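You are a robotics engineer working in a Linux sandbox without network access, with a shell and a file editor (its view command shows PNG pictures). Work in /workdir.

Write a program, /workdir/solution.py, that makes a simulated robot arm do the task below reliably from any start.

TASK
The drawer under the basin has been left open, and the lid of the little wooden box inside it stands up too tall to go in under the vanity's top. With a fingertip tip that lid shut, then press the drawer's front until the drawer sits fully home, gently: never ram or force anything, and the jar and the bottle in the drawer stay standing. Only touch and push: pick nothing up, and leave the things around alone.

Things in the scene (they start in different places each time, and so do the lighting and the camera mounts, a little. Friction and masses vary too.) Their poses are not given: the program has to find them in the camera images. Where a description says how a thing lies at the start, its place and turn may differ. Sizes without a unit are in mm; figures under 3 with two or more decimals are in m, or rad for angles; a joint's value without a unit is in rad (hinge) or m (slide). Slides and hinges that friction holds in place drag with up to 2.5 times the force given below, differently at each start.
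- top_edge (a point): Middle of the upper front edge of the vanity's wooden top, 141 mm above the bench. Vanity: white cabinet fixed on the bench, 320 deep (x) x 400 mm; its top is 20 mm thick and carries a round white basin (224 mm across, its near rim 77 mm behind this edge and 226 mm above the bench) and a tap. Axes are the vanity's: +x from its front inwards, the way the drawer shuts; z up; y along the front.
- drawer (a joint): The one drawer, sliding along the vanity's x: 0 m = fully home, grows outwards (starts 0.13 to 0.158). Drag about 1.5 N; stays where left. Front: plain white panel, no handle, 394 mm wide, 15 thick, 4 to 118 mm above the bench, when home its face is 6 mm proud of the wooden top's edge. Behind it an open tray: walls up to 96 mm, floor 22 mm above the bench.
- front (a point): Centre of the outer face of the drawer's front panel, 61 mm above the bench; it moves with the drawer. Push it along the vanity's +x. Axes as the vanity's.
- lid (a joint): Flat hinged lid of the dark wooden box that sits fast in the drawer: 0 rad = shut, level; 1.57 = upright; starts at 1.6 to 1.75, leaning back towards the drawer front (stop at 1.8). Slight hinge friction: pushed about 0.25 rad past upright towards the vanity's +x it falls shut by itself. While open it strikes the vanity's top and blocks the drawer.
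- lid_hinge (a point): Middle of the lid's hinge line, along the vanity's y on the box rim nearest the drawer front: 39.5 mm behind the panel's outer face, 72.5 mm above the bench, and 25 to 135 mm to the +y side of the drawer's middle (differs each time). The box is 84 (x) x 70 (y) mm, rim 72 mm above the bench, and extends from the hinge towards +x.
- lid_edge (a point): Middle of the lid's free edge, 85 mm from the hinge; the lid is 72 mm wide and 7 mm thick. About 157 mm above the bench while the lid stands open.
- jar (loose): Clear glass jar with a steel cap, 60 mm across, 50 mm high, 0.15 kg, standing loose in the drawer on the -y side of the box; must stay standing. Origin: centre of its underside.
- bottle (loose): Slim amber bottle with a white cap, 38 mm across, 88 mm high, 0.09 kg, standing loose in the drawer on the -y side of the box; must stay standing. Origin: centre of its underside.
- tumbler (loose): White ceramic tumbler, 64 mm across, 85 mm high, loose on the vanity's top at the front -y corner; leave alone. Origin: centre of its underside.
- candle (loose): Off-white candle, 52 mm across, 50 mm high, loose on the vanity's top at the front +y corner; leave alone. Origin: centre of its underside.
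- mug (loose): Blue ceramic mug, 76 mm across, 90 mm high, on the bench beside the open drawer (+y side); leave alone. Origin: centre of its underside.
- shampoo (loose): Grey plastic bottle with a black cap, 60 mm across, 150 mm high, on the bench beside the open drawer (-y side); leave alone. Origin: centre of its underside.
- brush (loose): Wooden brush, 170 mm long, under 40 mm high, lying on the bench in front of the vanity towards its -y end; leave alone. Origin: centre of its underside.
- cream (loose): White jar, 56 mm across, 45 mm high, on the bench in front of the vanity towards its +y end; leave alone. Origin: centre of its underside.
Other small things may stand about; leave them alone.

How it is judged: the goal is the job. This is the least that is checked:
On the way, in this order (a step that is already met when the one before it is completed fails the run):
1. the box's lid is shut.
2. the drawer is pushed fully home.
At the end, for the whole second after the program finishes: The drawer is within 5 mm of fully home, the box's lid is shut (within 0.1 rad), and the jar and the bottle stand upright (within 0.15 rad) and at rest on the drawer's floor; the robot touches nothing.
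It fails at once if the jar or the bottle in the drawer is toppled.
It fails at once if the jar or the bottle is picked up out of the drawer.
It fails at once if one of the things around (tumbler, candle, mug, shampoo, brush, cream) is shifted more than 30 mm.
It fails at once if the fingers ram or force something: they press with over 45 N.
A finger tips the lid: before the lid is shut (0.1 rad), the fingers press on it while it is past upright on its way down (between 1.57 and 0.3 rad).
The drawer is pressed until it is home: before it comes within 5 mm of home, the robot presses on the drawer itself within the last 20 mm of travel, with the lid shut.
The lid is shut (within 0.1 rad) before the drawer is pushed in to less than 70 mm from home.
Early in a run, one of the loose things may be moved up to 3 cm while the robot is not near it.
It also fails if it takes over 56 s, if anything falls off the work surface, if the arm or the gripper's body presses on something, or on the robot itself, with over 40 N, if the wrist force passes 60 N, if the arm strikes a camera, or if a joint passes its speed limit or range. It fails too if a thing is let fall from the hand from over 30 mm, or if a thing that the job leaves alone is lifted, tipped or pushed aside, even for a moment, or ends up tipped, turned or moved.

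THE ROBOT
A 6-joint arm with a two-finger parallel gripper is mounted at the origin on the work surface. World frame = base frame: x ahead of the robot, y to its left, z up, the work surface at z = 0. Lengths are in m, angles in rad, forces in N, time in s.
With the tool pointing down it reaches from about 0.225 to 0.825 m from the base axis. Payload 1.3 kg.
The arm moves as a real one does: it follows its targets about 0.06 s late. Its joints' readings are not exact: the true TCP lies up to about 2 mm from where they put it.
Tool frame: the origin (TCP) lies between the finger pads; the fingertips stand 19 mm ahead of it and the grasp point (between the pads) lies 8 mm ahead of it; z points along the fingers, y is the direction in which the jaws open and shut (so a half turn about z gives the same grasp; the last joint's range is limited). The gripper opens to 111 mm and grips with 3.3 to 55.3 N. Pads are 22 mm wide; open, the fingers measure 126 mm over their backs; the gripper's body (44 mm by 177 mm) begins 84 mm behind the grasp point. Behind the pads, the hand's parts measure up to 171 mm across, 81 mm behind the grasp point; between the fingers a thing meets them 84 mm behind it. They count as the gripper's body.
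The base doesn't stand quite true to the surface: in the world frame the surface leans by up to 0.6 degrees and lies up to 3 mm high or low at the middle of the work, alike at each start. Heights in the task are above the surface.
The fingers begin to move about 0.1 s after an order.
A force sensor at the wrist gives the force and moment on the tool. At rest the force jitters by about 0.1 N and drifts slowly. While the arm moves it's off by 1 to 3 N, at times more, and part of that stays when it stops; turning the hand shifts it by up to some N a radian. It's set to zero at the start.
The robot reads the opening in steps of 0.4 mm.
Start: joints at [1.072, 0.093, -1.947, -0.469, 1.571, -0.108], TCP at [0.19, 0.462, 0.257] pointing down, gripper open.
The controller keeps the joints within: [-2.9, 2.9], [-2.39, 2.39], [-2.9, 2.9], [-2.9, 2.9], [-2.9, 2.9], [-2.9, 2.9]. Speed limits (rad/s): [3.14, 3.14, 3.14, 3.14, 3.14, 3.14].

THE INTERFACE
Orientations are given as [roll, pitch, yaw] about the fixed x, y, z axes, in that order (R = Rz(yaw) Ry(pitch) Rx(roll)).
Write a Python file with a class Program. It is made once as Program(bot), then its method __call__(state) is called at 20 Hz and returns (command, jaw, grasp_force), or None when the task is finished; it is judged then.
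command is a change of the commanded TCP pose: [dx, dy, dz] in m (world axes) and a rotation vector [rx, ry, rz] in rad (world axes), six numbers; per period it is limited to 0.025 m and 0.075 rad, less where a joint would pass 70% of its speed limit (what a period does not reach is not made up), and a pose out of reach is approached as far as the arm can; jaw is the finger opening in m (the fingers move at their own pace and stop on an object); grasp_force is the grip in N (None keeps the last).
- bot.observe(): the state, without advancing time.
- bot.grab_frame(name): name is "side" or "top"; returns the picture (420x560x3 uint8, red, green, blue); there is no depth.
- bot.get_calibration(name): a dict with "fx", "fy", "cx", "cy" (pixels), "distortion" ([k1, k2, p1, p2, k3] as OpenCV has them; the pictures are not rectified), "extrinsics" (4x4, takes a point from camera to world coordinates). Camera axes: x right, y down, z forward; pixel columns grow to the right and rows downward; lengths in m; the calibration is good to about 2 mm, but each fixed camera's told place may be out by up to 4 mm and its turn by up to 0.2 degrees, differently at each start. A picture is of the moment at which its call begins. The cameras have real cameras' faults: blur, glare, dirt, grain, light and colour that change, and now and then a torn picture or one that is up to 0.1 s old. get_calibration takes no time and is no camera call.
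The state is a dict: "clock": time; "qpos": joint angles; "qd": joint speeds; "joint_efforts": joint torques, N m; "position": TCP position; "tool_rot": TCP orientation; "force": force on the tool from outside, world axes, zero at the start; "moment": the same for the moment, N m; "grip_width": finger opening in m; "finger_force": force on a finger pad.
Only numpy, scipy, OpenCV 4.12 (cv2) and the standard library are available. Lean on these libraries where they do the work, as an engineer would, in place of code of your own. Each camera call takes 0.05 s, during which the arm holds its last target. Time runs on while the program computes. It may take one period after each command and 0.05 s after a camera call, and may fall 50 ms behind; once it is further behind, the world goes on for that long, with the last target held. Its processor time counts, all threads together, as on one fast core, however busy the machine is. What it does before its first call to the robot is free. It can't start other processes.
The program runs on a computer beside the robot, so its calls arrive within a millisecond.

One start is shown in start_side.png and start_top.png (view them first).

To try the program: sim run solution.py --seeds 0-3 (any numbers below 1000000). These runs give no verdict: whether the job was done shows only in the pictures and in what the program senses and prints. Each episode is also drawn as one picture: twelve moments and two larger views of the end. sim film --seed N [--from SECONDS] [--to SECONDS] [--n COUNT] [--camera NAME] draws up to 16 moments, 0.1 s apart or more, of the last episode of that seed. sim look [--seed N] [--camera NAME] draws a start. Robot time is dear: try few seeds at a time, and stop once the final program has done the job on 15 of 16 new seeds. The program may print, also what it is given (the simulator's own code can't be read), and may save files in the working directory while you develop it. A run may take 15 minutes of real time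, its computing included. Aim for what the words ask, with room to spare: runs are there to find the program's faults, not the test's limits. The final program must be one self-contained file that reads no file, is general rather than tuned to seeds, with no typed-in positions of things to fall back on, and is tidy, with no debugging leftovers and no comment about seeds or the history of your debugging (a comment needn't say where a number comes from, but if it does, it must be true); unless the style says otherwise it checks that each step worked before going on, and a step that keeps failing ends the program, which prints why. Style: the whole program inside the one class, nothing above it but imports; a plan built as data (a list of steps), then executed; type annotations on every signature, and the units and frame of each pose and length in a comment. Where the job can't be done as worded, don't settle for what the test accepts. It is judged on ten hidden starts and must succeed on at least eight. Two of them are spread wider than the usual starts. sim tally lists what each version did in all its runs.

View /workdir/start_side.png

View /workdir/start_top.png

```bash
cd /workdir; ls -la; sim --help; sim run --help; sim look --help; sim film --help; nproc; python3 -c "import cv2,scipy,matplotlib;print(cv2.__version__)"
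```

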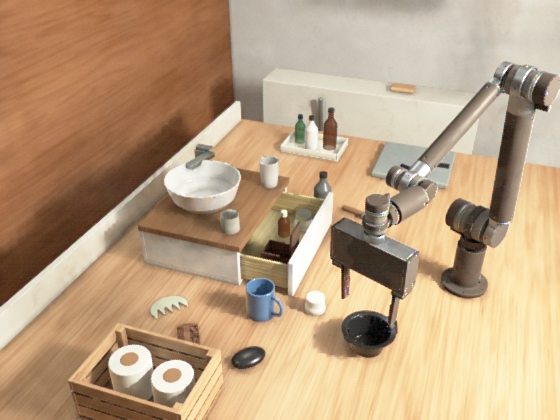

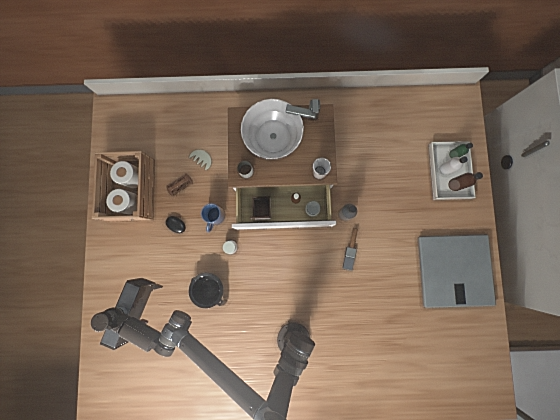

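```text
total 636
drwxr-xr-x  3 agent agent   4096 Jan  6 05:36 .
drwxr-xr-x 23 root  root    4096 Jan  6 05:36 ..
drwxr-xr-x  2 agent agent   4096 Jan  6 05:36 pics
-rw-r--r--  1 agent agent 324968 Jan  1  1970 start_side.png
-rw-r--r--  1 agent agent 310013 Jan  1  1970 start_top.png
usage: sim [-h] {run,look,film,tally} ...

positional arguments:
  {run,look,film,tally}

options:
  -h, --help            show this help message and exit
usage: sim run [-h] [--seeds SEEDS] [--film] program

positional arguments:
  program

options:
  -h, --help     show this help message and exit
  --seeds SEEDS
  --film
usage: sim look [-h] [--seed SEED] [--camera CAMERA]

options:
  -h, --help       show this help message and exit
  --seed SEED
  --camera CAMERA
usage: sim film [-h] [--seed SEED] [--from START] [--to STOP] [--n N]
                [--camera CAMERA]

options:
  -h, --help       show this help message and exit
  --seed SEED
  --from START
  --to STOP
  --n N
  --camera CAMERA
4
Traceback (most recent call last):
  File "<string>", line 1, in <module>
    import cv2,scipy,matplotlib;print(cv2.__version__)
    ^^^^^^^^^^^^^^^^^^^^^^^^^^^
ModuleNotFoundError: No module named 'matplotlib'
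```

```bash
cd /workdir; mkdir -p data; cat > cap.py <<'E'
import numpy as np, pickle, time, os
class Program:
    def __init__(s,bot):
        s.bot=bot
    def __call__(s,state):
        d={'state':state}
        for n in('side','top'):
            d[n]=[s.bot.grab_frame(n) for _ in range(5)]
            d[n+'_cal']=s.bot.get_calibration(n)
        k=len(os.listdir('data'))
        fn='data/c%d.pkl'%time.time_ns()
        pickle.dump(d,open(fn,'wb'))
        print(fn,state,d['side_cal'],d['top_cal'])
        return None
E
time sim run cap.py --seeds 0-1; time sim look --seed 5; ls -la pics data; sim tally
```

```text
seed 0: ran (1.8 s)
  peaks (forces smoothed over 0.04 s; joint_speed as a share of its limit): {'wrist_N': 0.05, 'joint_speed': 0.0}
  printed:
    data/c1799215421373625699.pkl {'clock': 0.0, 'qpos': array([ 1.07037064,  0.09282536, -1.95408358, -0.45951865,  1.57199601,
           -0.10761569]), 'qd': array([ 9.43780613e-05, -1.10968720e-03, -1.26418255e-03, -8.32447876e-04,
           -1.46073254e-03, -2.53619645e-04]), 'joint_efforts': array([ 5.04802549e-02, -1.63675109e+01,  7.97361531e+00, -1.61257430e+00,
           -6.57777858e-03,  1.33324122e-02]), 'position': array([0.18903351, 0.45810776, 0.25282274]), 'tool_rot': array([-3.13861743,  0.0163691 ,  1.17800073]), 'force': array([0., 0., 0.]), 'moment': array([-8.17357953e-05, -1.15004875e-03,  6.95676450e-04]), 'finger_force': 0.0, 'grip_width': 0.111168} {'fx': 579.4250000000001, 'fy': 579.4250000000001, 'cx': 294.9875, 'cy': 224.90000000000003, 'distortion': array([0.0486, 0.    , 0.    , 0.    , 0.    ]), 'extrinsics': array([[-0.95083894, -0.16429973,  0.26250889,  0.03995627],
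           [-0.30955269,  0.52909206, -0.7900878 ,  1.37129776],
           [-0.00908015, -0.83250657, -0.55394075,  1.06950902],
           [ 0.        ,  0.        ,  0.        ,  1.        ]])} {'fx': 304.7566666666667, 'fy': 304.7566666666667, 'cx': 287.935, 'cy': 209.08583333333334, 'distortion': array([0., 0., 0., 0., 0.]), 'extrinsics': array([[ 0.01247101, -0.9925657 ,  0.12106942,  0.34979858],
           [-0.9999188 , -0.01206198,  0.00411073,  0.00448756],
           [-0.00261983, -0.12111085, -0.99263553,  1.26186065],
           [ 0.        ,  0.        ,  0.        ,  1.        ]])}
seed 1: ran (1.8 s)
  peaks (forces smoothed over 0.04 s; joint_speed as a share of its limit): {'wrist_N': 0.05, 'joint_speed': 0.0}
  printed:
    data/c1799215421594507253.pkl {'clock': 0.0, 'qpos': array([ 1.07037203,  0.09282663, -1.95408553, -0.45952004,  1.57199641,
           -0.107612  ]), 'qd': array([-0.00087279, -0.0004279 , -0.0010579 , -0.00030857,  0.0012306 ,
            0.00096673]), 'joint_efforts': array([  0.05770167, -16.41117872,   7.99009708,  -1.60762887,
             0.03022093,   0.0310229 ]), 'position': array([0.18903263, 0.45810775, 0.25282144]), 'tool_rot': array([-3.1386169 ,  0.01637089,  1.17799844]), 'force': array([0., 0., 0.]), 'moment': array([0.01332972, 0.00888597, 0.00502278]), 'finger_force': 0.0, 'grip_width': 0.111168} {'fx': 579.4250000000001, 'fy': 579.4250000000001, 'cx': 294.9875, 'cy': 224.90000000000003, 'distortion': array([0.0486, 0.    , 0.    , 0.    , 0.    ]), 'extrinsics': array([[-0.95649518, -0.15551275,  0.2468456 ,  0.05639212],
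           [-0.29167359,  0.52884066, -0.79702827,  1.36895188],
           [-0.00659393, -0.83435205, -0.55119251,  1.06513538],
           [ 0.        ,  0.        ,  0.        ,  1.        ]])} {'fx': 304.7566666666667, 'fy': 304.7566666666667, 'cx': 287.935, 'cy': 209.08583333333334, 'distortion': array([0., 0., 0., 0., 0.]), 'extrinsics': array([[ 0.0140885 , -0.99208032,  0.12481248,  0.35168219],
           [-0.99959876, -0.01704172, -0.02262518,  0.02445134],
           [ 0.02457302, -0.12444365, -0.99192235,  1.24539375],
           [ 0.        ,  0.        ,  0.        ,  1.        ]])}
2 run
picture: /workdir/pics/look_1.png
data:
total 13800
drwxr-xr-x 2 agent agent    4096 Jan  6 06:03 .
drwxr-xr-x 4 agent agent    4096 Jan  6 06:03 ..
-rw-r--r-- 1 agent agent 7057870 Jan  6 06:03 c1799215421373625699.pkl
-rw-r--r-- 1 agent agent 7057870 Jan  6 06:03 c1799215421594507253.pkl

pics:
total 292
drwxr-xr-x 2 agent agent   4096 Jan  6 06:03 .
drwxr-xr-x 4 agent agent   4096 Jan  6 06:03 ..
-rw-r--r-- 1 agent agent 289841 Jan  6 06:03 look_1.png
version 1, cap.py: 2 runs, on seeds 0-1; peak wrist force 0 N, highest fall 0 mm, largest shift of a thing to be left alone 0 mm
The program as it stands hasn't run.

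real	0m8.611s
user	0m0.029s
sys	0m0.016s

real	0m3.455s
user	0m0.035s
sys	0m0.004s
```

```bash
cd /workdir; sed -i 's/print(fn,state.*/print(fn)/' cap.py; sim run cap.py --seeds 2-15 | grep -v peaks | paste - - - ; i=0; for f in $(ls data/c*.pkl|sort); do echo $f; done | head -20
```

View /workdir/pics/look_1.png

```text
seed 2: ran (1.8 s)	  printed:	    data/c1799215633792330321.pkl
seed 3: ran (1.8 s)	  printed:	    data/c1799215633987032005.pkl
seed 4: ran (1.8 s)	  printed:	    data/c1799215633355091823.pkl
seed 5: ran (1.8 s)	  printed:	    data/c1799215631765870412.pkl
seed 6: ran (1.8 s)	  printed:	    data/c1799215640815983437.pkl
seed 7: ran (1.8 s)	  printed:	    data/c1799215642264030798.pkl
seed 8: ran (1.8 s)	  printed:	    data/c1799215642516252278.pkl
seed 9: ran (1.8 s)	  printed:	    data/c1799215643984107704.pkl
seed 10: ran (1.8 s)	  printed:	    data/c1799215650323433510.pkl
seed 11: ran (1.8 s)	  printed:	    data/c1799215651778057440.pkl
seed 12: ran (1.8 s)	  printed:	    data/c1799215651287490201.pkl
seed 13: ran (1.8 s)	  printed:	    data/c1799215652818212624.pkl
seed 14: ran (1.8 s)	  printed:	    data/c1799215658360266641.pkl
seed 15: ran (1.8 s)	  printed:	    data/c1799215659277357035.pkl
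14 run		
data/c1799215421373625699.pkl
data/c1799215421594507253.pkl
data/c1799215631765870412.pkl
data/c1799215633355091823.pkl
data/c1799215633792330321.pkl
data/c1799215633987032005.pkl
data/c1799215640815983437.pkl
data/c1799215642264030798.pkl
data/c1799215642516252278.pkl
data/c1799215643984107704.pkl
data/c1799215650323433510.pkl
data/c1799215651287490201.pkl
data/c1799215651778057440.pkl
data/c1799215652818212624.pkl
data/c1799215658360266641.pkl
data/c1799215659277357035.pkl
```

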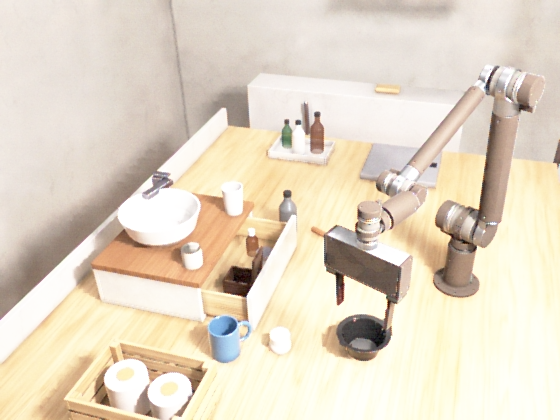

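```bash
cd /workdir/data; i=0; for n in 21373625699 21594507253 33792330321 33987032005 33355091823 31765870412 40815983437 42264030798 42516252278 43984107704 50323433510 51778057440 51287490201 52818212624 58360266641 59277357035; do mv c*$n.pkl s$i.pkl; i=$((i+1)); done; cd ..
cat > mont.py <<'E'
import pickle,cv2,numpy as np
for cam,(x0,y0,w,h,z) in dict(top=(180,80,210,200,2.2),side=(70,120,300,240,1.6)).items():
    T=[]
    for i in range(16):
        d=pickle.load(open(f'data/s{i}.pkl','rb'))
        im=np.median(d[cam],axis=0).astype(np.uint8)[y0:y0+h,x0:x0+w,::-1]
        im=cv2.resize(im,None,fx=z,fy=z,interpolation=cv2.INTER_CUBIC)
        cv2.putText(im,str(i),(5,20),0,.7,(0,0,255),2)
        T.append(im)
    cv2.imwrite(f'pics/m_{cam}.png',np.vstack([np.hstack(T[i:i+4]) for i in range(0,16,4)]))
E
python3 mont.py
```

View /workdir/pics/m_top.png

View /workdir/pics/m_side.png

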